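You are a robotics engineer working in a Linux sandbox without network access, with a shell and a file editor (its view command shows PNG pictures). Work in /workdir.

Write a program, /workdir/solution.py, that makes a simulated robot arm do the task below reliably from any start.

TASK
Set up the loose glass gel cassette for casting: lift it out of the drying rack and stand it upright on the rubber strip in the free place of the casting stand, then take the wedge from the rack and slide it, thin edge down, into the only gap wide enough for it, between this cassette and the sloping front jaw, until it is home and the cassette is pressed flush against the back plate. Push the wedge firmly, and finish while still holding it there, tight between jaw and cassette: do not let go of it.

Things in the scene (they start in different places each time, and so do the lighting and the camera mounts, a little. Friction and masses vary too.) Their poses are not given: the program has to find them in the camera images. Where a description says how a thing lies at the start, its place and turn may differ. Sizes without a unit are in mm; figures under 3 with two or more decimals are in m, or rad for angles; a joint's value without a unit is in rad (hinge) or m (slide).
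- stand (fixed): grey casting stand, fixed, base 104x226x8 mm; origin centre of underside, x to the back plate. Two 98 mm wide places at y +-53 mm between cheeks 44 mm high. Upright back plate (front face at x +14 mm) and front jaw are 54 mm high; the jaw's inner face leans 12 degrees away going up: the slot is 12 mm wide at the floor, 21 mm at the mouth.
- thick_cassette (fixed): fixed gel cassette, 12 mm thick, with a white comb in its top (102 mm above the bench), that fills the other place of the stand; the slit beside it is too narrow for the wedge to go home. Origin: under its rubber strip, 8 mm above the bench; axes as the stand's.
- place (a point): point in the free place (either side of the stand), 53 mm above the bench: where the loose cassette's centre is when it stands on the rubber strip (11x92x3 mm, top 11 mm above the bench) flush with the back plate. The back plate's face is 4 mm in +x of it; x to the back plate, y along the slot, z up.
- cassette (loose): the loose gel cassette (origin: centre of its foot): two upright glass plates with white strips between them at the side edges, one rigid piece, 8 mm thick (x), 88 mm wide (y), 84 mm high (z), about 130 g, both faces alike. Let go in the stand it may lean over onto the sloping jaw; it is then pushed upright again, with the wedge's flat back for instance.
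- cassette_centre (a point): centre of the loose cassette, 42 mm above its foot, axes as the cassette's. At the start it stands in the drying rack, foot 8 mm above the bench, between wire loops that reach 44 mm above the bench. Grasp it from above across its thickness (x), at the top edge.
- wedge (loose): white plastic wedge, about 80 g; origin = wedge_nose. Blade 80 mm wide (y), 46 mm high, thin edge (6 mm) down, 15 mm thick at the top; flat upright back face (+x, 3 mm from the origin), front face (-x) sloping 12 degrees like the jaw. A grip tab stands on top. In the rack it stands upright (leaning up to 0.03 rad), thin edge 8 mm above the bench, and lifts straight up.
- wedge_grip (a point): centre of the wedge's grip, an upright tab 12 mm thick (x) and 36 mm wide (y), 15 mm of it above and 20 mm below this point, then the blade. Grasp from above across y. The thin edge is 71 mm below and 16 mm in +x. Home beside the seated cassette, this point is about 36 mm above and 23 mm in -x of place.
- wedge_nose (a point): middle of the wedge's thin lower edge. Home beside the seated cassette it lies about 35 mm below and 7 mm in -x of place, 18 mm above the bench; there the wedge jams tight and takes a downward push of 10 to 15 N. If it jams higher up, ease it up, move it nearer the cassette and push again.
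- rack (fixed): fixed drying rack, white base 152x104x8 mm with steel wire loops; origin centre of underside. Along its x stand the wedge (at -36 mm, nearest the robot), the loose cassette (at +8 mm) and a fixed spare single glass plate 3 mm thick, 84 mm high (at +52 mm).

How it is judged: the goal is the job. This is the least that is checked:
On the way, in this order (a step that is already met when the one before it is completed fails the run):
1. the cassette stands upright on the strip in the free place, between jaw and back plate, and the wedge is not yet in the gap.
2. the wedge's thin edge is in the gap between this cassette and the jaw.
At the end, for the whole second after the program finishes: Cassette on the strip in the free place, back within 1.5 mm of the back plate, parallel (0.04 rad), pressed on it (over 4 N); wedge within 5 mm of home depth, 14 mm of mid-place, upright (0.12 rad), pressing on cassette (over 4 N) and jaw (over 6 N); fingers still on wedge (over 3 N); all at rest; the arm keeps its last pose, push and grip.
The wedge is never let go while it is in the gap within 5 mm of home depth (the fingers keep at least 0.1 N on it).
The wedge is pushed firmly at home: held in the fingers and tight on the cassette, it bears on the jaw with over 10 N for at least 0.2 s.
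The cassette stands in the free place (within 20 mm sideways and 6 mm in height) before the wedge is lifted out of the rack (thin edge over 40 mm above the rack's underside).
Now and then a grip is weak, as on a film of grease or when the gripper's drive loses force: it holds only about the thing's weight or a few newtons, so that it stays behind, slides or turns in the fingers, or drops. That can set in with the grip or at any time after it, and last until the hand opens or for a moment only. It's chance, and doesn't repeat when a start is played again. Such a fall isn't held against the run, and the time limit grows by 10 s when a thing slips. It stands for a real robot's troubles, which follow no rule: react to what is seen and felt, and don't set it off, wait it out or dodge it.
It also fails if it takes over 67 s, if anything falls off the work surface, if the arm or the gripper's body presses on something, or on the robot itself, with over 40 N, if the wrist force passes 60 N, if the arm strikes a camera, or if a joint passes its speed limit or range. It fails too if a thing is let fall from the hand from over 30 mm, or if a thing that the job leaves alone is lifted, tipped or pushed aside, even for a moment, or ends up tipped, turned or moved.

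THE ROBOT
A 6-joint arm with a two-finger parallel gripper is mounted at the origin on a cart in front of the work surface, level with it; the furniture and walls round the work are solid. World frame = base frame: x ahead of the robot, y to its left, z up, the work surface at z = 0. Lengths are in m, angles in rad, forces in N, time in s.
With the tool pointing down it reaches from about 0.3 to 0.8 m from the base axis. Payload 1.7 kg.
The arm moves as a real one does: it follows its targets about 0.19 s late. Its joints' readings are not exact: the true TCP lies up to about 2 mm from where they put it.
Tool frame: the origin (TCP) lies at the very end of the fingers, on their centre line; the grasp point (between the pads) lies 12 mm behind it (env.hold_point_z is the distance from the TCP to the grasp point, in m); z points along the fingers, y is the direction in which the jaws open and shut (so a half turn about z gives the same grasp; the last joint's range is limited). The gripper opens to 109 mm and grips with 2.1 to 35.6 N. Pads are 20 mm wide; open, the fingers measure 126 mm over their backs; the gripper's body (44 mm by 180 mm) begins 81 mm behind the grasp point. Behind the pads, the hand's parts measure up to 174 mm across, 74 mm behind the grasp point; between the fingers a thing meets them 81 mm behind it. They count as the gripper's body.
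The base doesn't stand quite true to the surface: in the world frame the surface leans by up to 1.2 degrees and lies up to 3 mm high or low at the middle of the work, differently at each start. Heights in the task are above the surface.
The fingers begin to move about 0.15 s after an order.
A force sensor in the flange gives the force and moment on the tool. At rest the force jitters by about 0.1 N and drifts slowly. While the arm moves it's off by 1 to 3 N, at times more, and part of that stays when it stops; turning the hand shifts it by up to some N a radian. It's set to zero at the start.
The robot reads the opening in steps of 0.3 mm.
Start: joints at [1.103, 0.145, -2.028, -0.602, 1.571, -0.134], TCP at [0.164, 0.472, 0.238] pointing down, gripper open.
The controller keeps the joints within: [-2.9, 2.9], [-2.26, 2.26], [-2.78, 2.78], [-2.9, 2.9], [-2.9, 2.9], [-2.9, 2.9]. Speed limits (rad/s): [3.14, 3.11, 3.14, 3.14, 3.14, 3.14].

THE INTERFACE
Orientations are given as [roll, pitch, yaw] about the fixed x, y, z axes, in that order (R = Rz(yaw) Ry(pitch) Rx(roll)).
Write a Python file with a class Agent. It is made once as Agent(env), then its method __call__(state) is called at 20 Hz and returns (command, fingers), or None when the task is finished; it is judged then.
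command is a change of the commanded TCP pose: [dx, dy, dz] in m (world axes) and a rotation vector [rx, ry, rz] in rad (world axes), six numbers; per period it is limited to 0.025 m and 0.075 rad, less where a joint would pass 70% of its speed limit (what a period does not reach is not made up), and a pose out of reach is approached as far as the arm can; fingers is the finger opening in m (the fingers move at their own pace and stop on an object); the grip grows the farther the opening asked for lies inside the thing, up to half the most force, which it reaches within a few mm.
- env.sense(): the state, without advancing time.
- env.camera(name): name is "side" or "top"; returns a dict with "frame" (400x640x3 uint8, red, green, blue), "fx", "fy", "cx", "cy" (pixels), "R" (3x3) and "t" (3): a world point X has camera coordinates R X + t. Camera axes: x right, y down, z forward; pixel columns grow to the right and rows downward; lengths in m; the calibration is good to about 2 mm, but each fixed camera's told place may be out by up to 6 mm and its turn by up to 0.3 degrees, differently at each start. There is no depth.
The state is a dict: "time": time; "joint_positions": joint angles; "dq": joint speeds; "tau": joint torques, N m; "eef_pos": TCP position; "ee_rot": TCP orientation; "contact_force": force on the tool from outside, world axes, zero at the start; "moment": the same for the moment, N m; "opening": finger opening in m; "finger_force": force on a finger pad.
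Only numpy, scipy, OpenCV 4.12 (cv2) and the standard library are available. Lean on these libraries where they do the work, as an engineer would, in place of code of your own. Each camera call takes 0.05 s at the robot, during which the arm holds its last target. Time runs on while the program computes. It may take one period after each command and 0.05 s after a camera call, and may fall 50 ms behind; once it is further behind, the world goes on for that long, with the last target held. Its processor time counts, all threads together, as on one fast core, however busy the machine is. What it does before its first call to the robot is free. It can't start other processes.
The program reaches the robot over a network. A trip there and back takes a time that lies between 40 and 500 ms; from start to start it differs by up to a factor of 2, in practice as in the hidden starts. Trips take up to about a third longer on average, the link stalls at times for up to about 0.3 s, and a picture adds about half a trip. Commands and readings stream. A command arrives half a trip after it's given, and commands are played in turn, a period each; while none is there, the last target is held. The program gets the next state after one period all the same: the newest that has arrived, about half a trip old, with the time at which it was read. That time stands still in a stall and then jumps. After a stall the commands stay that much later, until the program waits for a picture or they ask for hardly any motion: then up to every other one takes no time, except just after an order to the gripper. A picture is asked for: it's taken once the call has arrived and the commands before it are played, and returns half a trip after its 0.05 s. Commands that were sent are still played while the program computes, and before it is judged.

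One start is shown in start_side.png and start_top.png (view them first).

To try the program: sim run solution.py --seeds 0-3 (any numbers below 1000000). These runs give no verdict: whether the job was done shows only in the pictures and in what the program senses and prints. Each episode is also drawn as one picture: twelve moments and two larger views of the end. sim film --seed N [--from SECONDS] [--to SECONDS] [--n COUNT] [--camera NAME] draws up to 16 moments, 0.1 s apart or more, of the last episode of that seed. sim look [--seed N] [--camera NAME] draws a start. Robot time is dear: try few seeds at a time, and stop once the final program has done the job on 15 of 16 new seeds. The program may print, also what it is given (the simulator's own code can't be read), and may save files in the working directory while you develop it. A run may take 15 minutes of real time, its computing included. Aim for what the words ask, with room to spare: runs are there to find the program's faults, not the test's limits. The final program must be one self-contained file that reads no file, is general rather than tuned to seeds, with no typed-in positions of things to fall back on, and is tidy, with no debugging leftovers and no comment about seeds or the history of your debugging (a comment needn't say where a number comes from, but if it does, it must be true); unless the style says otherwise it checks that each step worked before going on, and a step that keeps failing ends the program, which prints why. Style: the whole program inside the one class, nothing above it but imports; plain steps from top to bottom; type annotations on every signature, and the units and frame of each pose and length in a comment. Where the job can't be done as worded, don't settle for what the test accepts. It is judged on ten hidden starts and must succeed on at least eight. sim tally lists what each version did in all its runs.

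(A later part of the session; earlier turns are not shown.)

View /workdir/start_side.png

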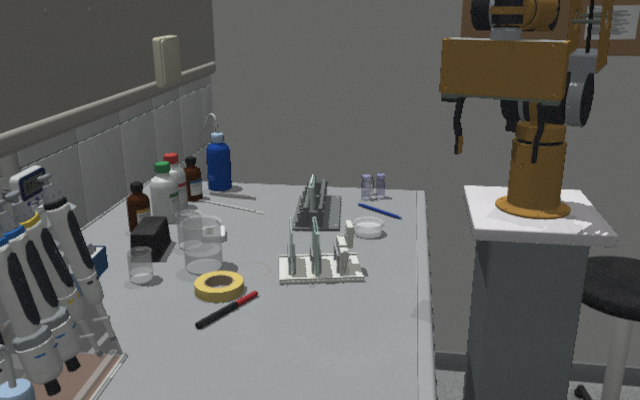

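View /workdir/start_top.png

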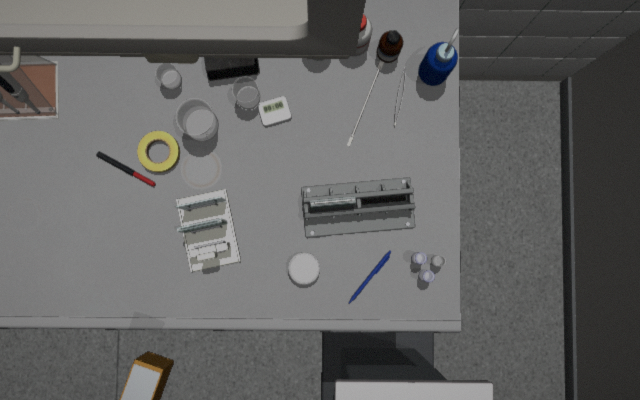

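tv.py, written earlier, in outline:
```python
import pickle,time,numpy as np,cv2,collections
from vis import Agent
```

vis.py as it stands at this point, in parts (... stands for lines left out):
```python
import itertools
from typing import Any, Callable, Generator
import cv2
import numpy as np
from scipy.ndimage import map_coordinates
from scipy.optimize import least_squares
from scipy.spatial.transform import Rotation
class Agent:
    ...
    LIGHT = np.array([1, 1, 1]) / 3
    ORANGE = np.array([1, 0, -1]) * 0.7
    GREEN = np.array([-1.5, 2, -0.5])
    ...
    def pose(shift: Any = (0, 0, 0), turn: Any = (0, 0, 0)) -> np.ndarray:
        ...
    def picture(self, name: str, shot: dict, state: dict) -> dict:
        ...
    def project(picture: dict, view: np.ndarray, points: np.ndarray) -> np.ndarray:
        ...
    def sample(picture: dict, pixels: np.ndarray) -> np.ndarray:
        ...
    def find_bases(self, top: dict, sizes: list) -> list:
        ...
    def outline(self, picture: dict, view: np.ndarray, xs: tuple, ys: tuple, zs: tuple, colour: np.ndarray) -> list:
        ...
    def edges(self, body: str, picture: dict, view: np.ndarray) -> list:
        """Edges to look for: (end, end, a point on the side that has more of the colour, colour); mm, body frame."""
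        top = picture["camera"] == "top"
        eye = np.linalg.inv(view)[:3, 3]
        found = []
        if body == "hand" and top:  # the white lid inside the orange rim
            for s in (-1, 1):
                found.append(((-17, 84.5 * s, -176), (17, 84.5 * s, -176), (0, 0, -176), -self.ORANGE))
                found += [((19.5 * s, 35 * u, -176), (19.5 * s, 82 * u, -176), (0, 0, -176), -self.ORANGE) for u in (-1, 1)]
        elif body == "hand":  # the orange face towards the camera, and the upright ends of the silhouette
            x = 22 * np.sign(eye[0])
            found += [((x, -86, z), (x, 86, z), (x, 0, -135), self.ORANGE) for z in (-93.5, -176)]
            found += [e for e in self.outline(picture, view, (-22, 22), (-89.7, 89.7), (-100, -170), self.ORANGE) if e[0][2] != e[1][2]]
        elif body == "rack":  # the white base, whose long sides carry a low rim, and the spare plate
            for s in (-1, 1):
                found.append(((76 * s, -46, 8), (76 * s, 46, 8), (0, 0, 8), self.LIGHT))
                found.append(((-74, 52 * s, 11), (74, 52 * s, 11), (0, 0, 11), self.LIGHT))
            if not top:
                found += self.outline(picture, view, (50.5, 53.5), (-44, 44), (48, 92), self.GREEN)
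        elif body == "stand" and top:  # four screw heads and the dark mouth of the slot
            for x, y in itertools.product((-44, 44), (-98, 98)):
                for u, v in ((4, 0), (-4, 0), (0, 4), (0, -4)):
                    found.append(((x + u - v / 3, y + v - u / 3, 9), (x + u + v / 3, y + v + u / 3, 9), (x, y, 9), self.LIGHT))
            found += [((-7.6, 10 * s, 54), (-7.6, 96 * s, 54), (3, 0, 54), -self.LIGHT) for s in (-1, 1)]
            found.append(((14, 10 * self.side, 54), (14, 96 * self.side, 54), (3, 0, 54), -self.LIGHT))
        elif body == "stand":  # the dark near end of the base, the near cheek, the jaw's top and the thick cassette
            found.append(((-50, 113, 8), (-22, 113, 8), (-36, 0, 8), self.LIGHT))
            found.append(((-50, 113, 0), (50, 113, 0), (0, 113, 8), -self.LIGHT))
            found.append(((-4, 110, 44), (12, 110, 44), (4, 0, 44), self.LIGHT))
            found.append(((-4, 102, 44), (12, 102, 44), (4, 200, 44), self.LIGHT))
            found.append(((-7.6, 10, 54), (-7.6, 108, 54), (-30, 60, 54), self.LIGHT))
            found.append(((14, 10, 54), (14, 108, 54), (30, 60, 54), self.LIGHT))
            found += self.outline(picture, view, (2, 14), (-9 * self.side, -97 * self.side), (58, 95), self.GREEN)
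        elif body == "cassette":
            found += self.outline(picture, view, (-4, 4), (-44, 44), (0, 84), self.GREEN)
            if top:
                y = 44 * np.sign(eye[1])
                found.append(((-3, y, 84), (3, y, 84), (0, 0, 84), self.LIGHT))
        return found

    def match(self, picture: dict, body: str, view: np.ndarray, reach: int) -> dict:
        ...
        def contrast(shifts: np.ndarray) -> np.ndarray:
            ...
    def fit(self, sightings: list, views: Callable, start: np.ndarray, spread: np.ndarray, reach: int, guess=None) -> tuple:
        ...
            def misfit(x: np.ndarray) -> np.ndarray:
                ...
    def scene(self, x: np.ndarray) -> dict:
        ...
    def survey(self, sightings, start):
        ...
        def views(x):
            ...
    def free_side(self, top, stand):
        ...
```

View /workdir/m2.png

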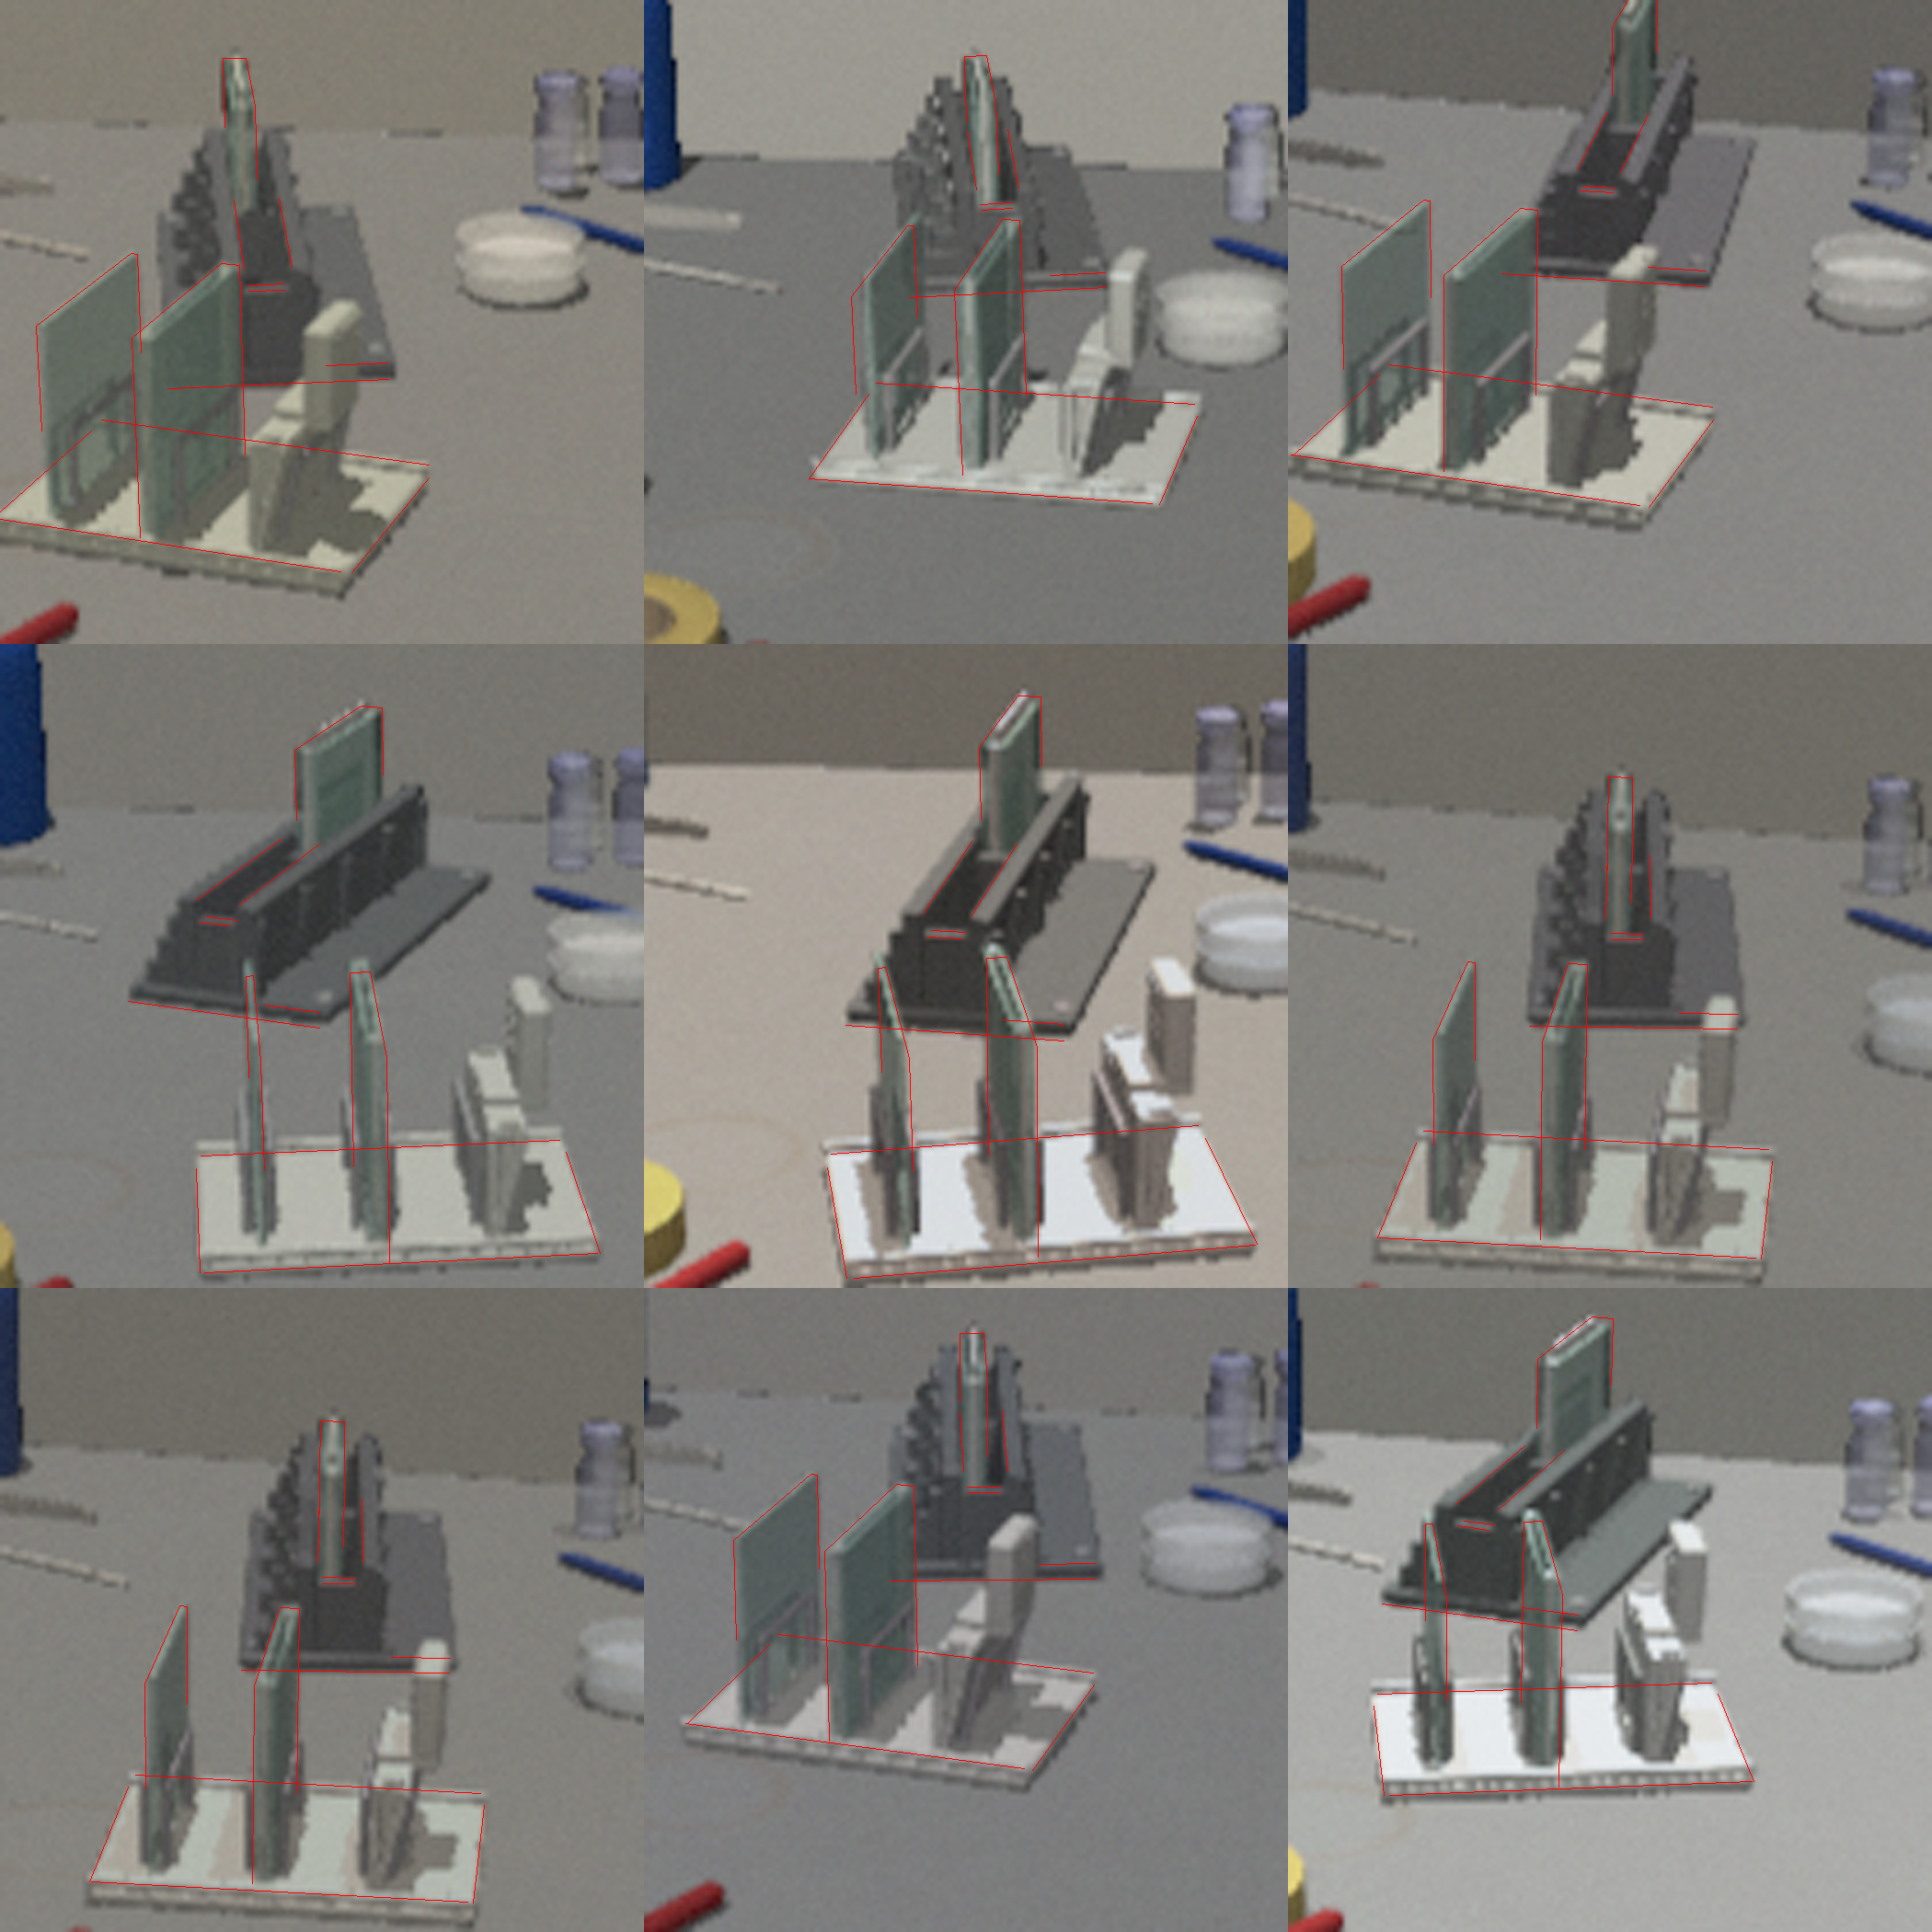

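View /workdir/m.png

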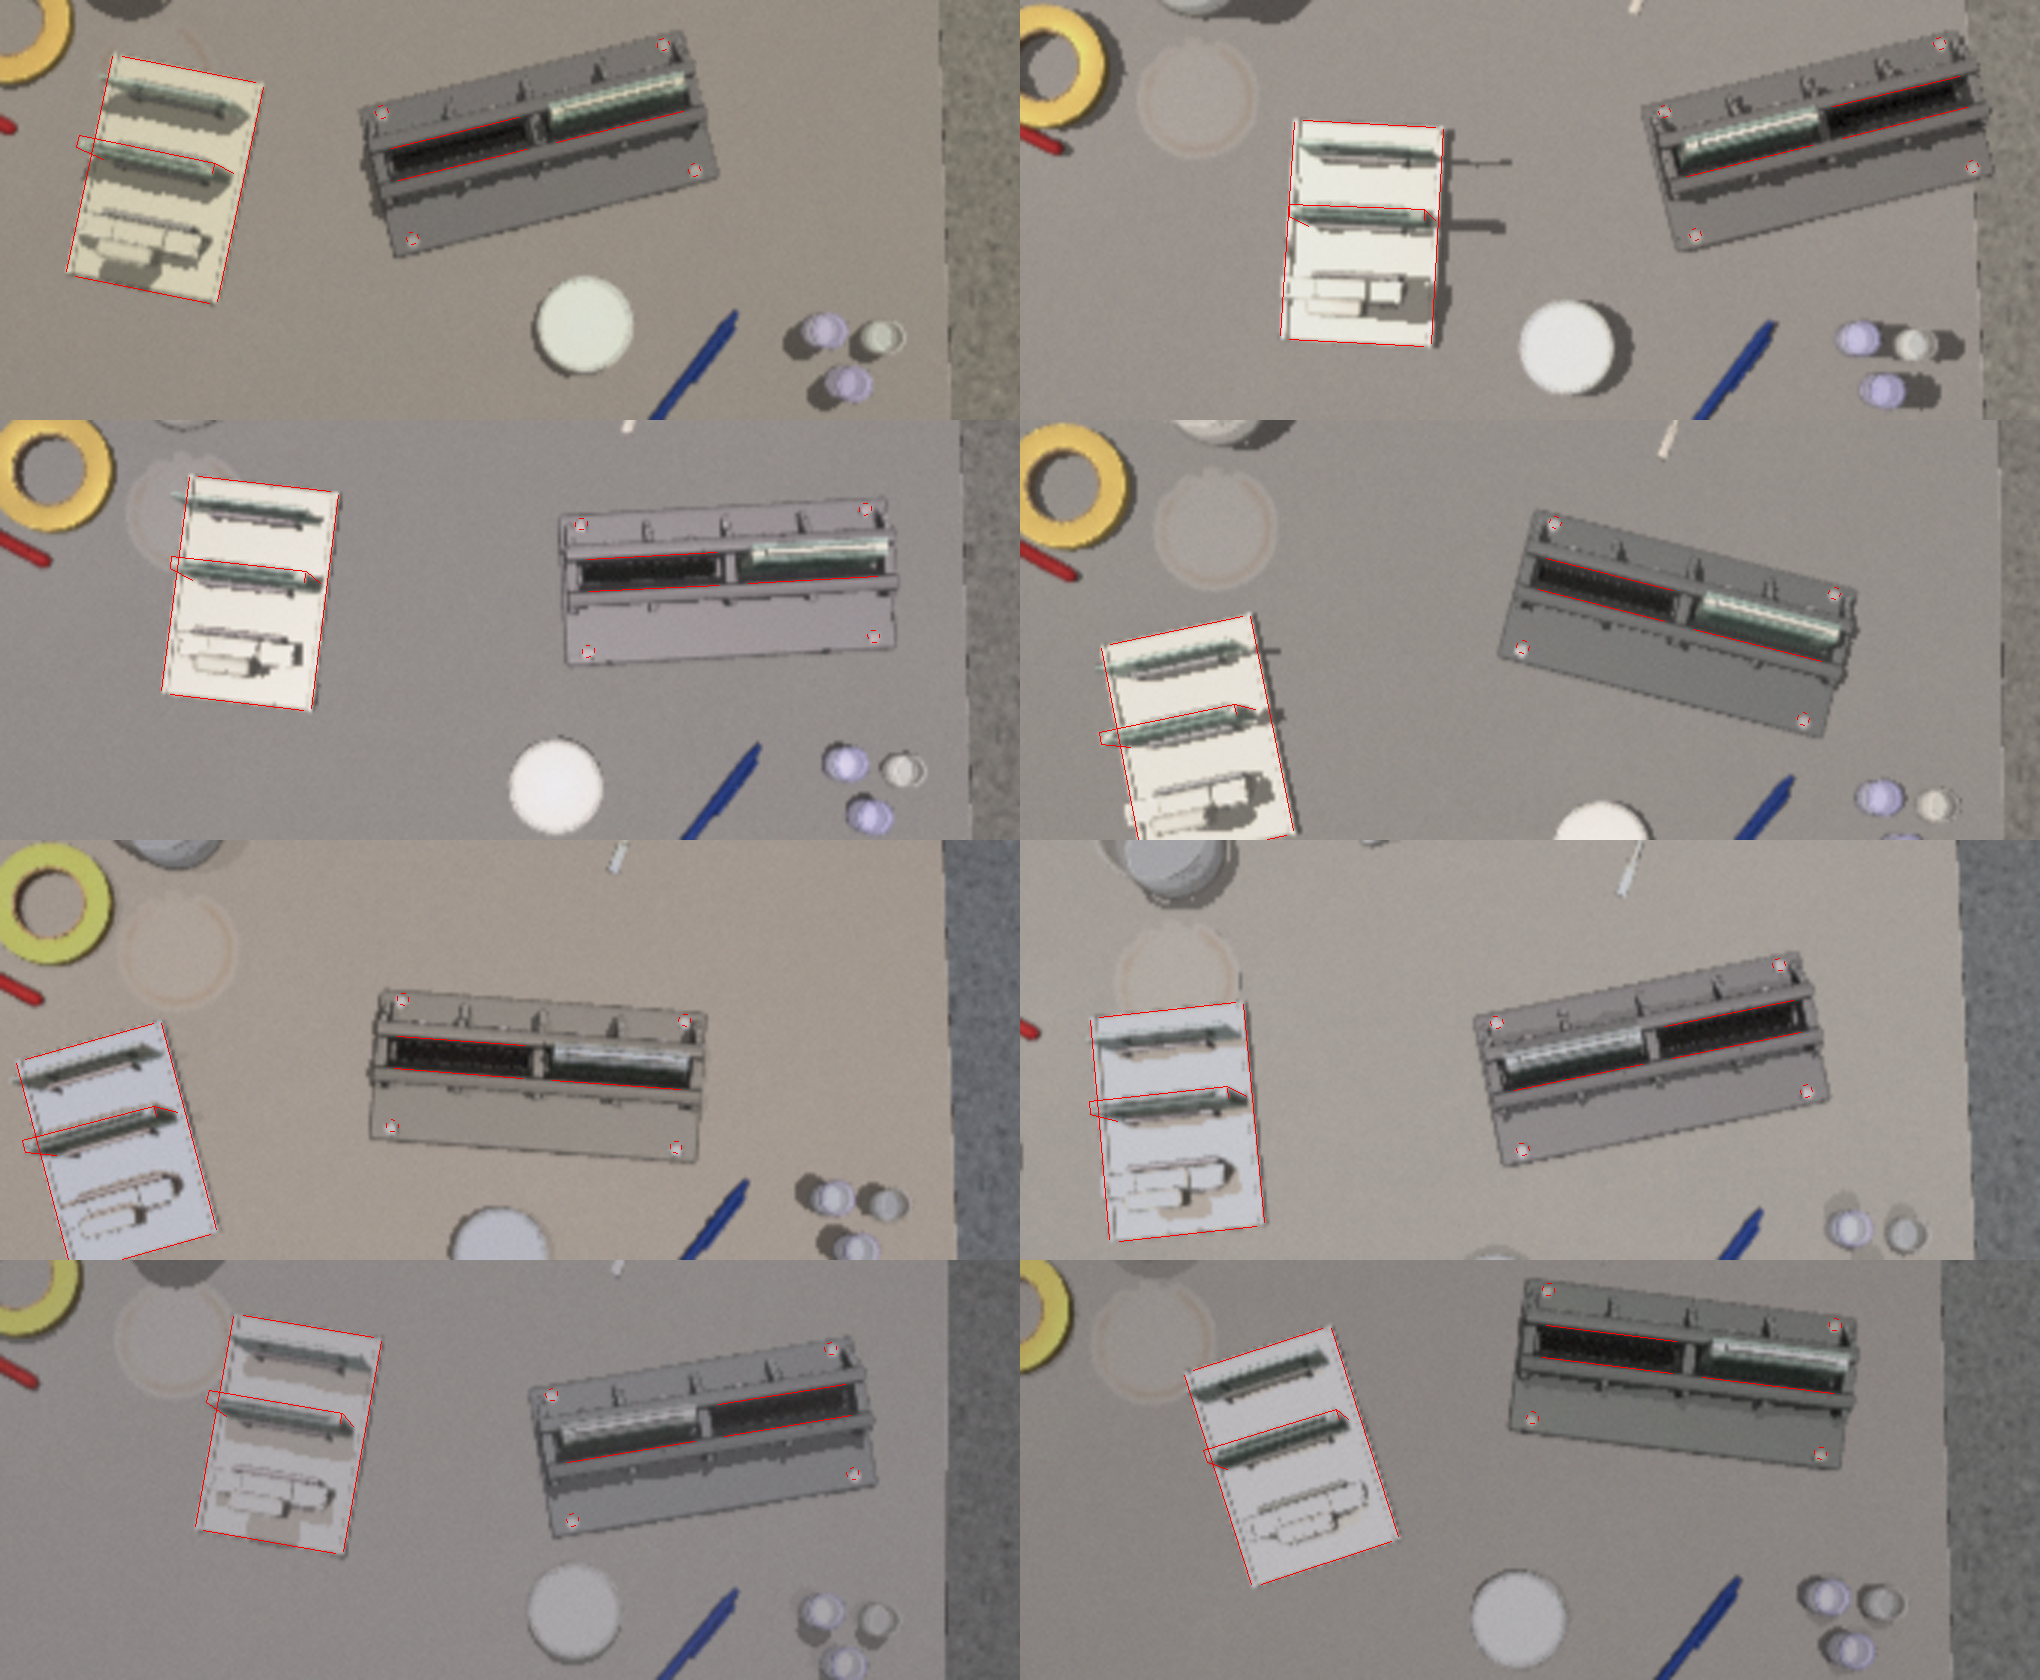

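```bash
cd /workdir; cat > prof.py <<'E'
from tv import *
class B(Agent):
    def edges(s,body,p,v):
        E=Agent.edges(s,body,p,v)
        return E[:16] if body=='stand' and p['camera']=='top' else E
rows={}
ims=[]
for d in D:
    A=B();top=A.picture('top',d['top'],d['st'])
    (s1,r),(s2,s)=A.find_bases(top,[(152,104),(104,226)]);A.side=A.free_side(top,A.pose((*s[:2],0),(0,0,s[2])))
    vw=lambda y:[top['told']@A.pose((y[0],y[1],0),(0,0,y[2]))]
    y,_=A.fit([(top,'stand')],vw,s,np.array([30,30,.1]),3);v=vw(y)[0]
    def pr(xs,ys,z,ax):
        G=np.stack(np.meshgrid(xs,ys,[z],indexing='ij'),-1)[:,:,0].astype(float)
        return A.sample(top,A.project(top,v,G)).mean(2).mean(1-ax)
    X=np.arange(-60,60,.25);Y=np.arange(-120,120,.25)
    rows.setdefault('base z8 x',[]).append((X,pr(X,np.arange(-90,90),8,0)))
    rows.setdefault('screw x',[]).append((X,pr(X,np.r_[-99:-96,97:100],9,0)))
    rows.setdefault('free z54 x',[]).append((X,pr(X,np.arange(15,90)*A.side,54,0)))
    rows.setdefault('thick z100 x',[]).append((X,pr(X,-np.arange(20,85)*A.side,100,0)))
    rows.setdefault('slot z44 y',[]).append((Y,pr(np.arange(0,10),Y*A.side,44,1)))
    rows.setdefault('screw y',[]).append((Y,pr(np.r_[-45:-42,43:46],Y,9,1)))
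im=np.full((6*300,1900,3),255,np.uint8)
for i,(k,L) in enumerate(rows.items()):
    X=L[0][0];f=lambda x:(x-X[0])/(X[-1]-X[0])*1899
    for t in range(int(X[0]),int(X[-1]),2):
        cv2.line(im,(int(f(t)),i*300),(int(f(t)),i*300+300),(150,)*3 if t%10==0 else (230,)*3)
        if t%10==0:cv2.putText(im,str(t),(int(f(t)),i*300+295),0,.5,0)
    cv2.putText(im,k,(5,i*300+15),0,.6,(0,0,255))
    for j,(X,p) in enumerate(L):cv2.polylines(im,[np.c_[f(X),i*300+290-p*1.2].astype(np.int32)],False,(j*30,255-j*30,(j*90)%255))
cv2.imwrite('m.png',im)
E
python3 prof.py
```

View /workdir/m.png

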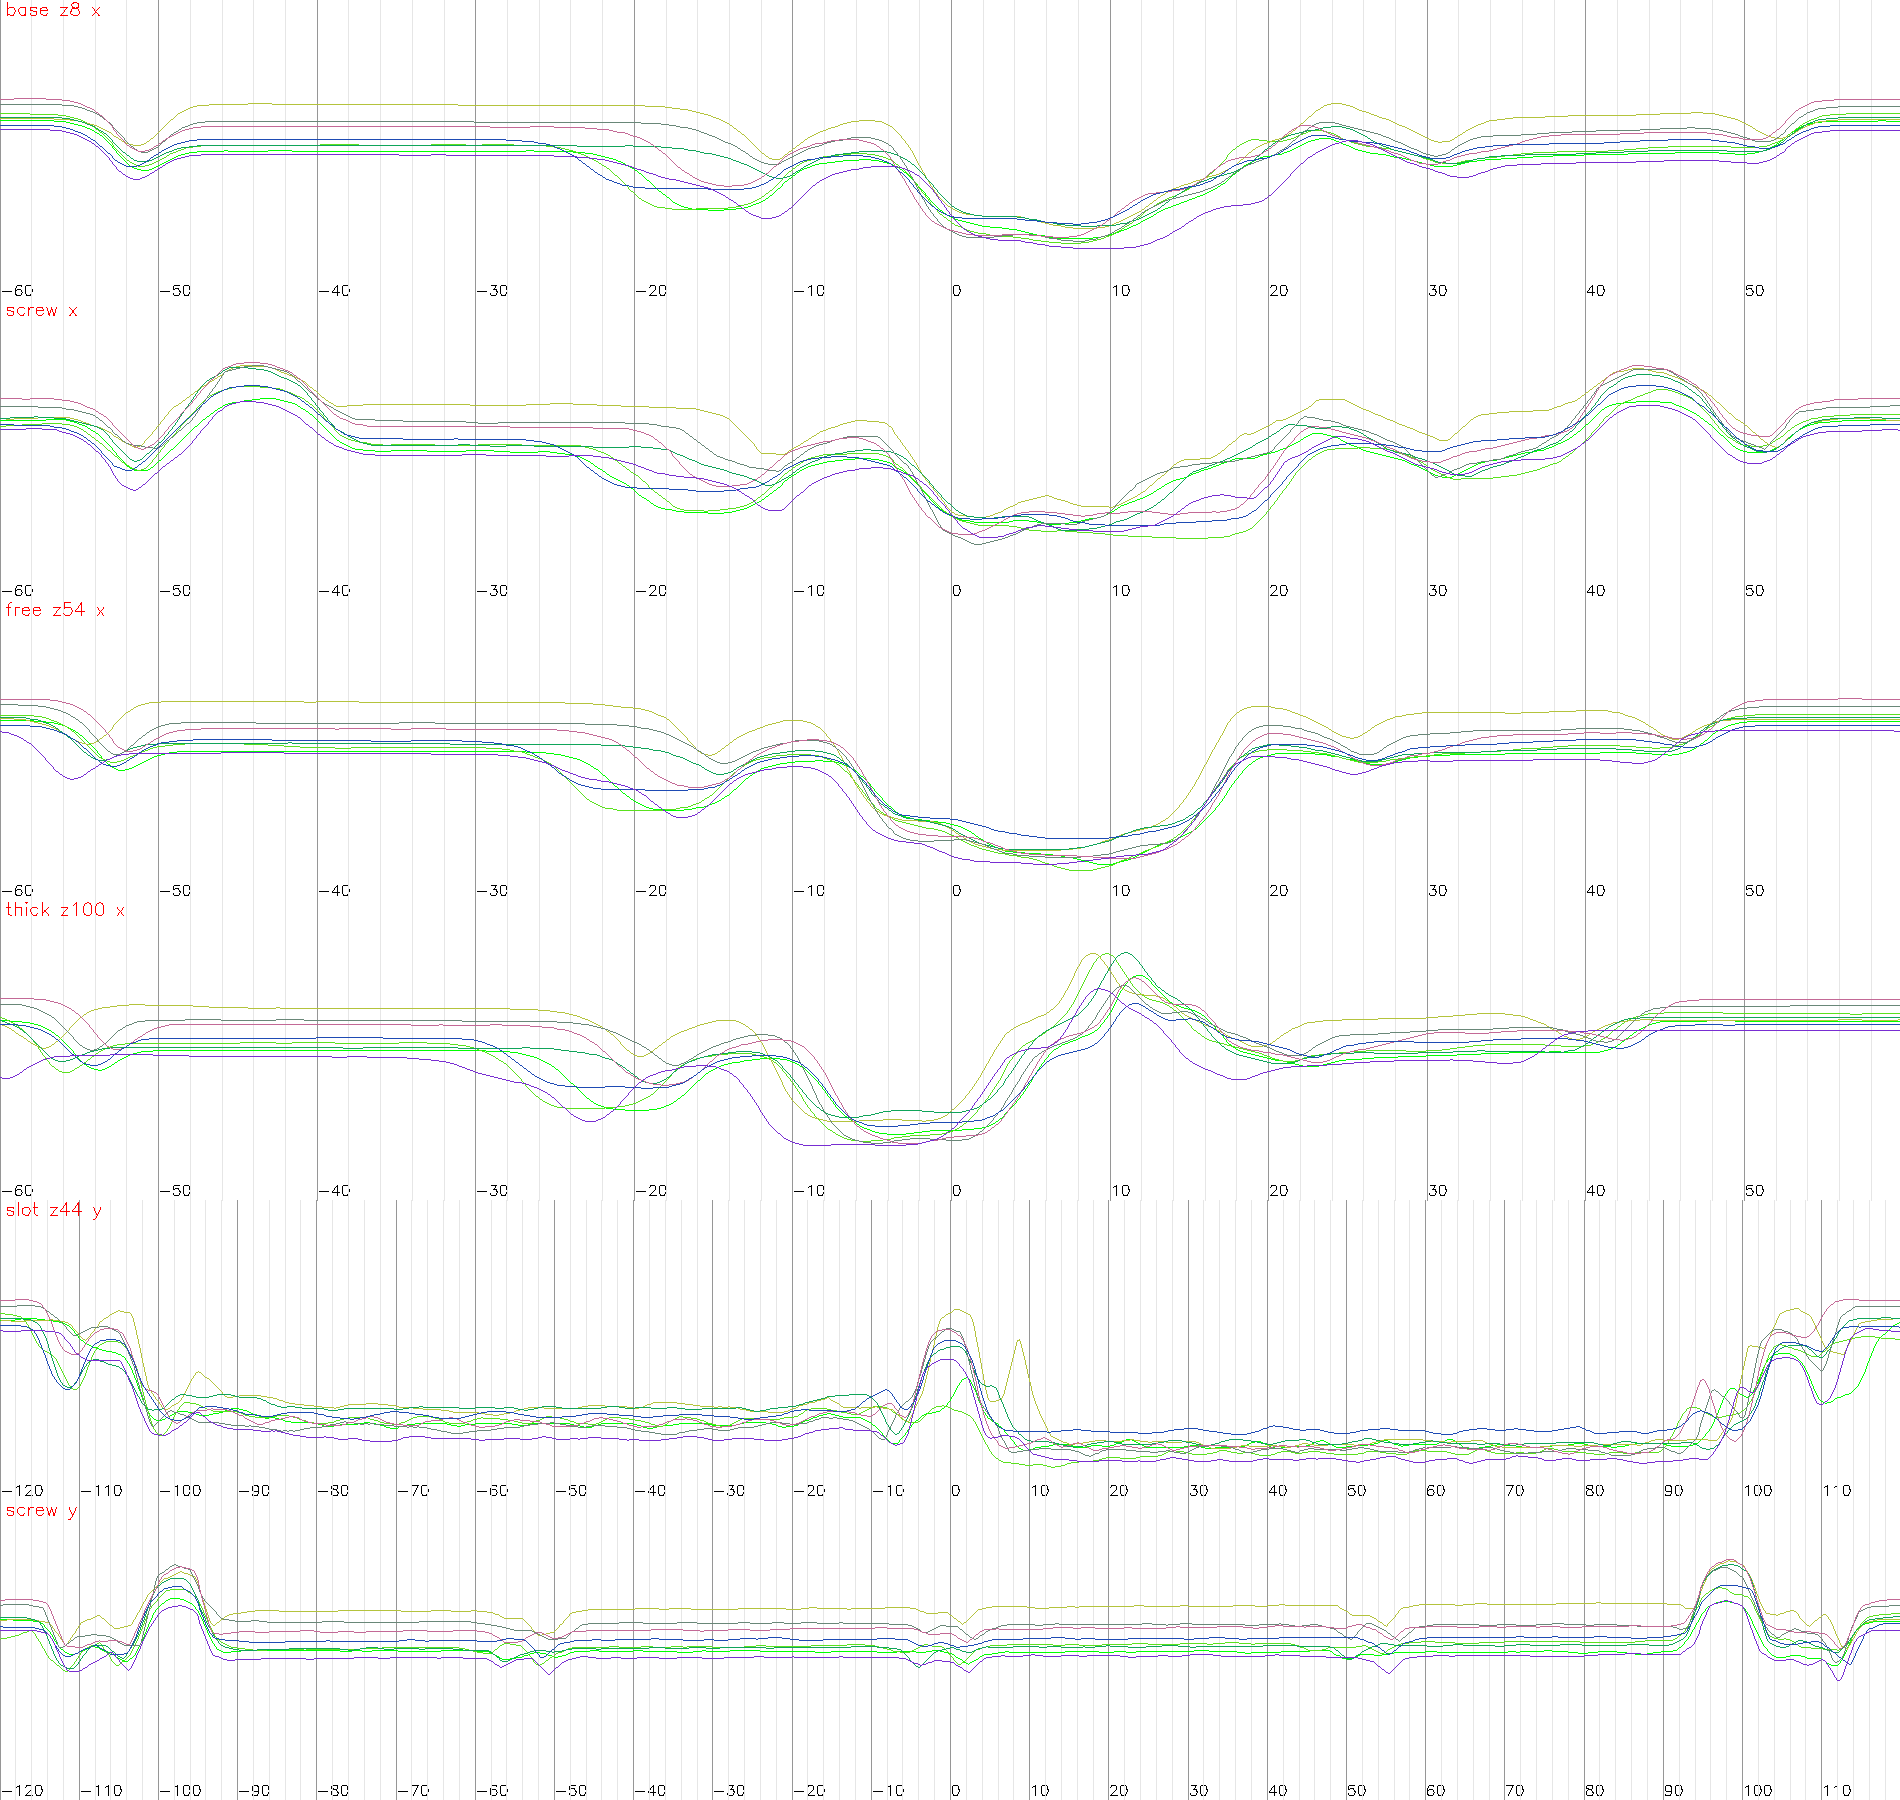

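```bash
cd /workdir; python3 - <<'E'
s=open('vis.py').read()
s=s.replace("itertools.product((-44, 44), (-98, 98))","itertools.product((-46, 42), (-98, 98))")
s=s.replace("""            if not top:
                found += self.outline(picture, view, (50.5""","""            if not top:
                found.append(((-74, -48, 11), (74, -48, 11), (0, -90, 11), self.LIGHT))
                found.append(((-74, -48, 8), (74, -48, 8), (0, 0, 8), self.LIGHT))
                found += self.outline(picture, view, (50.5""")
s=s.replace("""            found.append(((14, 10 * self.side, 54), (14, 96 * self.side, 54), (3, 0, 54), -self.LIGHT))
""","""            found.append(((14.3, 10 * self.side, 54), (14.3, 96 * self.side, 54), (3, 0, 54), -self.LIGHT))
""")
s=s.replace("((-50, 113, 8), (-22, 113, 8)","((-52, 113, 8), (-24, 113, 8)").replace("((-50, 113, 0), (50, 113, 0)","((-52, 113, 0), (48, 113, 0)")
open('vis.py','w').write(s)
E
cat > mot.py <<'E'

    def __init__(self, env: Any) -> None:
        self.env = env
        self.steps = self.job()

    def __call__(self, state: dict) -> tuple | None:
        self.state = state
        try:
            return next(self.steps, None)
        except RuntimeError as reason:
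            print(f"stopped at {state['time']:.1f} s: {reason}")
            return None

    def say(self, *a):
        print(f"{self.state['time']:.1f}", *[np.round(x, 3) if isinstance(x, (np.ndarray, float)) else x for x in a])

    def hand(self) -> np.ndarray:
        return self.pose(self.state["eef_pos"] * 1000, Rotation.from_euler("xyz", self.state["ee_rot"]).as_rotvec())

    def order(self, shift=(0, 0, 0), turn=(0, 0, 0)):
        yield np.r_[np.array(shift) / 1000, turn], self.opening / 1000

    def wait(self, seconds):
        for _ in range(round(seconds * 20)):
            yield from self.order()

    def move(self, goal, speed=400.0):
        shift = goal[:3, 3] - self.aim[:3, 3]
        turn = Rotation.from_matrix(goal[:3, :3] @ self.aim[:3, :3].T).as_rotvec()
        length = np.linalg.norm(shift)
        count = int(np.ceil(20 * max(np.pi / 2 * length / speed, np.pi / 2 * np.linalg.norm(turn) / 1.4, np.sqrt(length / speed) * 1.3, 0.1)))
        for part in np.diff(-np.cos(np.linspace(0, np.pi, count + 1)) / 2):
            yield from self.order(part * shift, part * turn)
        self.aim = goal.copy()

    def rest(self):
        yield from self.wait(0.4)
        for _ in range(30):
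            if np.abs(self.state["dq"]).max() < 0.012 and np.linalg.norm(self.hand()[:3, 3] - self.aim[:3, 3]) < 6:
                return
            yield from self.order()

    def settle(self):
        yield from self.rest()
        hand = self.hand()
        shift = self.aim[:3, 3] - hand[:3, 3]
        turn = Rotation.from_matrix(self.aim[:3, :3] @ hand[:3, :3].T).as_rotvec()
        for _ in range(2):
            yield from self.order(shift / 2, turn / 2)
        yield from self.rest()

    def look(self, name):
        shot = self.env.camera(name)
        self.state = self.env.sense()
        return self.picture(name, shot, self.state)

    def tare(self):
        readings = []
        for _ in range(3):
            readings.append(self.state["contact_force"])
            yield from self.order()
        self.zero = np.mean(readings, 0)

    def force(self, frame):
        return frame[:3, :3].T @ (self.state["contact_force"] - self.zero)

    def glide(self, goal, speed, limit):
        frame = self.stand
        way = goal[:3, 3] - self.aim[:3, 3]
        count = max(1, round(np.linalg.norm(way) / speed * 20))
        for _ in range(count):
            force = self.force(frame)
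            if force[2] > limit:
                return False
            give = frame[:3, :3] @ (np.clip(0.012 * (force - np.clip(force, -2, 2)), -0.12, 0.12) * (1, 1, 0))
            self.aim[:3, 3] += way / count + give
            yield from self.order(way / count + give)
        return True

    def grip(self, width):
        self.opening = width - 8
        yield from self.wait(0.4)
        for _ in range(20):
            if self.state["finger_force"] > 12:
                break
            yield from self.order()
        yield from self.wait(0.1)

    def job(self):
        P = self.pose
        down = P(turn=(np.pi, 0, 0))
        across = P(turn=(0, 0, np.pi / 2)) @ down
        self.aim = self.hand()
        self.opening = 30.0
        top, side = self.look("top"), self.look("side")
        (s1, rack), (s2, stand) = self.find_bases(top, [(152, 104), (104, 226)])
        x = np.r_[np.zeros(15), rack, stand]
        rough = self.scene(x)
        self.side = self.free_side(top, rough["stand"])
        sightings = [(top, "rack"), (top, "stand"), (side, "rack"), (side, "stand")]
        for spot in (rough["stand"] @ P((0, 53 * self.side, 125)), rough["rack"] @ P((8, 0, 120))):
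            yield from self.move(spot @ across)
            yield from self.rest()
            sightings += [(self.look("top"), "hand"), (self.look("side"), "hand")]
        x, shares = self.survey(sightings, x)
        self.world = self.scene(x)
        self.rack, self.stand = self.world["rack"], self.world["stand"]
        self.say("survey", self.side, x[12:], np.array(shares))
        base = self.rack @ P((8, 0, 8))
        cs = [(top, "cassette"), (side, "cassette")]
        y, sh = self.fit(cs, lambda y: [self.world[p["camera"]] @ p["told"] @ base @ P(y[:3], y[3:]) for p, _ in cs], np.zeros(6), np.array([.5, 3, .5, .001, .01, .01]), 1)
        self.say("cassette", y, np.array(sh))
        hold = P((0, 0, 57)) @ across
        cassette = base @ P((y[0], y[1], 0))
        yield from self.move(cassette @ P((0, 0, 40)) @ hold)
        yield from self.move(cassette @ hold, 150)
        yield from self.settle()
        yield from self.tare()
        yield from self.grip(8)
        self.say("grip", self.state["opening"], self.state["finger_force"], self.force(self.rack))
        yield from self.move(cassette @ P((0, 0, 110)) @ hold, 150)
        place = self.stand @ P((0, 53 * self.side, 0))
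        yield from self.move(place @ P((4, 0, 118)) @ hold, 300)
        yield from self.move(place @ P((4, 0, 66)) @ hold, 200)
        yield from self.settle()
        self.look("side"); self.look("top")
        self.say("over stand", self.state["opening"], self.state["finger_force"])
        if self.state["opening"] < .004:
            raise RuntimeError("lost")
        yield from self.tare()
        ok = yield from self.glide(place @ P((4, 0, 40)) @ hold, 14, 4)
        self.opening = 7.0
        ok = ok and (yield from self.glide(place @ P((8.5, 0, 17)) @ hold, 20, 4))
        self.say("in slot", ok, self.state["finger_force"], self.force(self.stand))
        if not ok:
            raise RuntimeError("hit")
        yield from self.glide(self.aim @ P((0, 0, 14)), 4, 2)
        at = (np.linalg.inv(place) @ self.hand() @ np.linalg.inv(hold))[:3, 3]
        self.say("down", at, self.force(self.stand))
        yield from self.wait(.4)
        self.say("down", self.force(self.stand))
        self.opening = 26.0
        yield from self.wait(0.5)
        yield from self.move(self.aim @ P((0, 0, -55)), 200)
        self.opening = 56.0
        hold = P((-16, 0, 51)) @ down
        wedge = self.rack @ P((-36, 0, 8))
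        yield from self.move(wedge @ P((0, 0, 60)) @ hold)
        yield from self.rest()
        self.look("side"); self.look("top")
        yield from self.move(wedge @ hold, 150)
        yield from self.settle()
        yield from self.tare()
        yield from self.grip(36)
        self.say("grip", self.state["opening"], self.state["finger_force"], self.force(self.rack))
        yield from self.move(wedge @ P((0, 0, 105)) @ hold, 150)
        yield from self.move(place @ P((-32, 0, 113)) @ hold, 300)
        yield from self.rest()
        self.look("side"); self.look("top")
        yield from self.move(place @ P((-32, 0, 62)) @ hold, 200)
        yield from self.move(place @ P((-2, 0, 62)) @ hold, 40)
        yield from self.settle()
        self.look("side")
        if self.state["opening"] < .03:
            raise RuntimeError("lost")
        yield from self.tare()
        ok = yield from self.glide(place @ P((-1.5, 0, 48)) @ hold, 10, 4)
        ok = ok and (yield from self.glide(place @ P((2, 0, 26)) @ hold, 10, 4))
        nose = lambda: (np.linalg.inv(place) @ self.hand() @ np.linalg.inv(hold))[:3, 3]
        self.say("in gap", ok, nose(), self.force(self.stand))
        calm = 0
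        for k in range(200):
            f = self.force(self.stand)
            step = np.r_[np.clip(0.008 * (f[:2] - np.clip(f[:2], -1.5, 1.5)), -.1, .1), -np.clip(0.008 * (16 - f[2]), -.05, .13)]
            if f[2] < 3:
                step[0] -= .1 * step[2]
            calm = calm + 1 if 13 < f[2] < 20 and abs(f[0]) < 4 else 0
            if calm > 10:
                break
            yield from self.order(self.stand[:3, :3] @ step)
        self.say("home", nose(), self.force(self.stand))
        yield from self.wait(1.5)
        self.say("held", nose(), self.force(self.stand), self.state["finger_force"])
        self.look("side"); self.look("top")
E
cat > logtail.py <<'E'


_Base = Agent
class Agent(_Base):
    def __init__(s, env):
        _Base.__init__(s, env); s.L=[]; s.I=[]
    def picture(s, name, shot, *a):
        s.I.append((name, shot, s.state, len(s.L))); return _Base.picture(s, name, shot, *a)
    def dump(s):
        import pickle
        pickle.dump(dict(L=s.L,I=s.I,world=getattr(s,'world',None),side=getattr(s,'side',0)),open(f"/workdir/log/r{s.I[0][1]['t'][0]*1e4:.0f}_{s.I[0][1]['t'][1]*1e4:.0f}.pkl",'wb'))
    def __call__(s, st):
        try: r=_Base.__call__(s, st)
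        except Exception:
            s.dump(); raise
        s.L.append((st,r,s.aim.copy(),getattr(s,'zero',np.zeros(3))))
        if r is None or np.linalg.norm(st['contact_force'])>42 and len(s.L)%5==0 or len(s.L)%300==0: s.dump()
        if r is None: print(f"log r{s.I[0][1]['t'][0]*1e4:.0f}_{s.I[0][1]['t'][1]*1e4:.0f}")
        return r
E
cat vis.py mot.py logtail.py > dev.py; OMP_NUM_THREADS=1 python3 tv.py | head -34; sim run dev.py --seeds 0-1
```

```text
0.28 0.12 1 [0.95 1.   0.72 0.94 1.  ] -5.524720106079672 [ 2.85 17.93] [508.21 439.92  -0.22 529.64 188.1    0.22]
   cassette [0.71 0.   0.03] [-0.01  5.27 -2.92] [1. 1.]
0.28 0.11 -1 [1.   1.   0.62 0.93 1.  ] -9.590830598104471 [-4.53  1.46] [485.23 333.7   -0.09 538.98  17.49   0.21]
   cassette [-1.21 -6.04  2.99] [-0.01  5.4   9.41] [1. 1.]
0.28 0.12 1 [1.   1.   0.77 0.94 0.27] 0.06350477930706047 [  2.9  -14.98] [522.6  394.6   -0.13 527.4   66.59   0.04]
   cassette [ 0.03 -3.23  0.09] [ 0.03 -3.67 -2.34] [1.  0.9]
0.27 0.11 1 [1.   1.   0.94 0.88 1.  ] -8.568721792204936 [11.89  1.84] [437.91 440.16   0.21 520.08 114.76  -0.24]
   cassette [-0.19  3.17  0.26] [-0.03  2.2   0.18] [1.  0.9]
0.31 0.11 1 [0.95 1.   0.92 1.   1.  ] -11.568692992816633 [19.43 -0.17] [446.05 474.74   0.26 492.16 184.42  -0.09]
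   cassette [-0.2  -0.46  0.26] [-0.03 -4.11 -3.32] [0.88 0.91]
0.28 0.1 -1 [1.   1.   0.74 0.94 1.  ] -8.383144810799255 [-1.77 14.95] [486.17 434.53   0.08 520.55 112.98   0.17]
   cassette [-0.11 -3.57  0.15] [-0.02  1.09  1.97] [0.62 0.9 ]
0.27 0.11 -1 [0.95 1.   0.66 1.   1.  ] -5.8507229753642696 [ 6.39 11.7 ] [514.2  357.73  -0.15 520.98  72.07   0.19]
   cassette [0.42 1.01 0.21] [ 0.01 11.07 -2.24] [0.38 0.89]
0.27 0.11 1 [1.   1.   0.83 0.89 0.96] -7.559017035365379 [15.15 -9.59] [503.23 342.49   0.3  556.61  77.01  -0.13]
   cassette [-0.21  2.06  0.38] [-0.04 -0.17 -1.69] [1.  0.9]
('side', 'rack', '[  0. -48.   8.]') 31 0.15 0.31
('side', 'rack', '[  0. -48.  11.]') 35 0.18 0.42
('side', 'rack', '[  0. -52.  11.]') 17 -0.77 0.49
('side', 'rack', '[ 0. 52. 11.]') 50 -0.04 0.11
('side', 'rack', '[ 50. -44.  70.]') 8 0.05 0.26
('side', 'rack', '[ 52. -44.  92.]') 7 -0.84 0.36
('side', 'rack', '[ 54. -44.  70.]') 6 -0.02 0.25
('side', 'rack', '[-76.   0.   8.]') 16 0.1 0.17
('side', 'rack', '[50.  0. 92.]') 6 -0.07 0.08
('side', 'rack', '[50. 44. 70.]') 6 0.22 0.15
('side', 'rack', '[54.  0. 92.]') 10 -0.36 0.21
('side', 'rack', '[54. 44. 70.]') 8 0.39 0.34
('side', 'rack', '[76.  0.  8.]') 16 0.2 0.14
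('side', 'stand', '[  2. -53.  95.]') 1 -0.03 0.0
('side', 'stand', '[  2. -97.  76.]') 8 0.2 0.13
('side', 'stand', '[  4. 102.  44.]') 8 -0.21 0.13
('side', 'stand', '[  4. 110.  44.]') 8 -0.64 0.18
('side', 'stand', '[  8. -97.  95.]') 5 0.05 0.37
seed 0: ran (15.17 s, 0.41 s of it while the program computed)
  peaks (forces smoothed over 0.04 s; joint_speed as a share of its limit): {'wrist_N': 1.94, 'joint_speed': 0.27}
  printed:
    5.9 survey 1 [-4.14300e+00  1.00000e-02  1.00000e-03  4.36414e+02  4.48834e+02
      2.18000e-01  5.18832e+02  1.25090e+02 -2.41000e-01] [1.    1.    0.944 0.889 0.875 1.    0.75  1.   ]
    5.9 cassette [-3.100e-02  2.716e+00  3.700e-02 -0.000e+00 -1.000e-03 -1.000e-03] [1.    0.909]
    8.8 grip 0.008 17.796 [-0.176  0.244  0.472]
    13.8 over stand 0.001 0.0
    stopped at 13.3 s: lost
    log r2065_5127
seed 1: ran (48.67 s, 0.44 s of it while the program computed)
  peaks (forces smoothed over 0.04 s; joint_speed as a share of its limit): {'wrist_N': 20.03, 'joint_speed': 0.5}
  printed:
    5.4 survey 1 [-7.92000e+00 -2.00000e-03  1.70000e-02  5.10379e+02  4.33325e+02
     -2.17000e-01  5.31857e+02  1.81519e+02  2.23000e-01] [0.95  1.    0.75  0.941 0.625 1.    0.875 1.   ]
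    5.4 cassette [ 0.473 -0.243  0.214 -0.     0.009 -0.003] [1. 1.]
    8.3 grip 0.008 17.79 [0.166 0.241 0.39 ]
    12.7 over stand 0.008 17.79
    15.9 in slot True 17.79 [-1.044  0.525 -0.373]
    17.9 down [ 9.109 -0.142 10.106] [-1.339  0.582  3.524]
    18.3 down [-6.119 -1.181 11.737]
    25.2 grip 0.036 27.62 [0.885 0.361 1.823]
    35.4 in gap True [ 1.309 -0.137 28.838] [2.455 0.179 1.698]
    45.4 home [ 3.793  0.086 20.248] [-2.088 -0.459 14.028]
    46.9 held [ 3.804  0.074 20.239] [-2.513 -1.106 14.292] 21.871
    log r1993_4748
seed 0 drawn, picture: /workdir/pics/film_12_0.png
seed 1 drawn, picture: /workdir/pics/film_12_1.png
2 run
```

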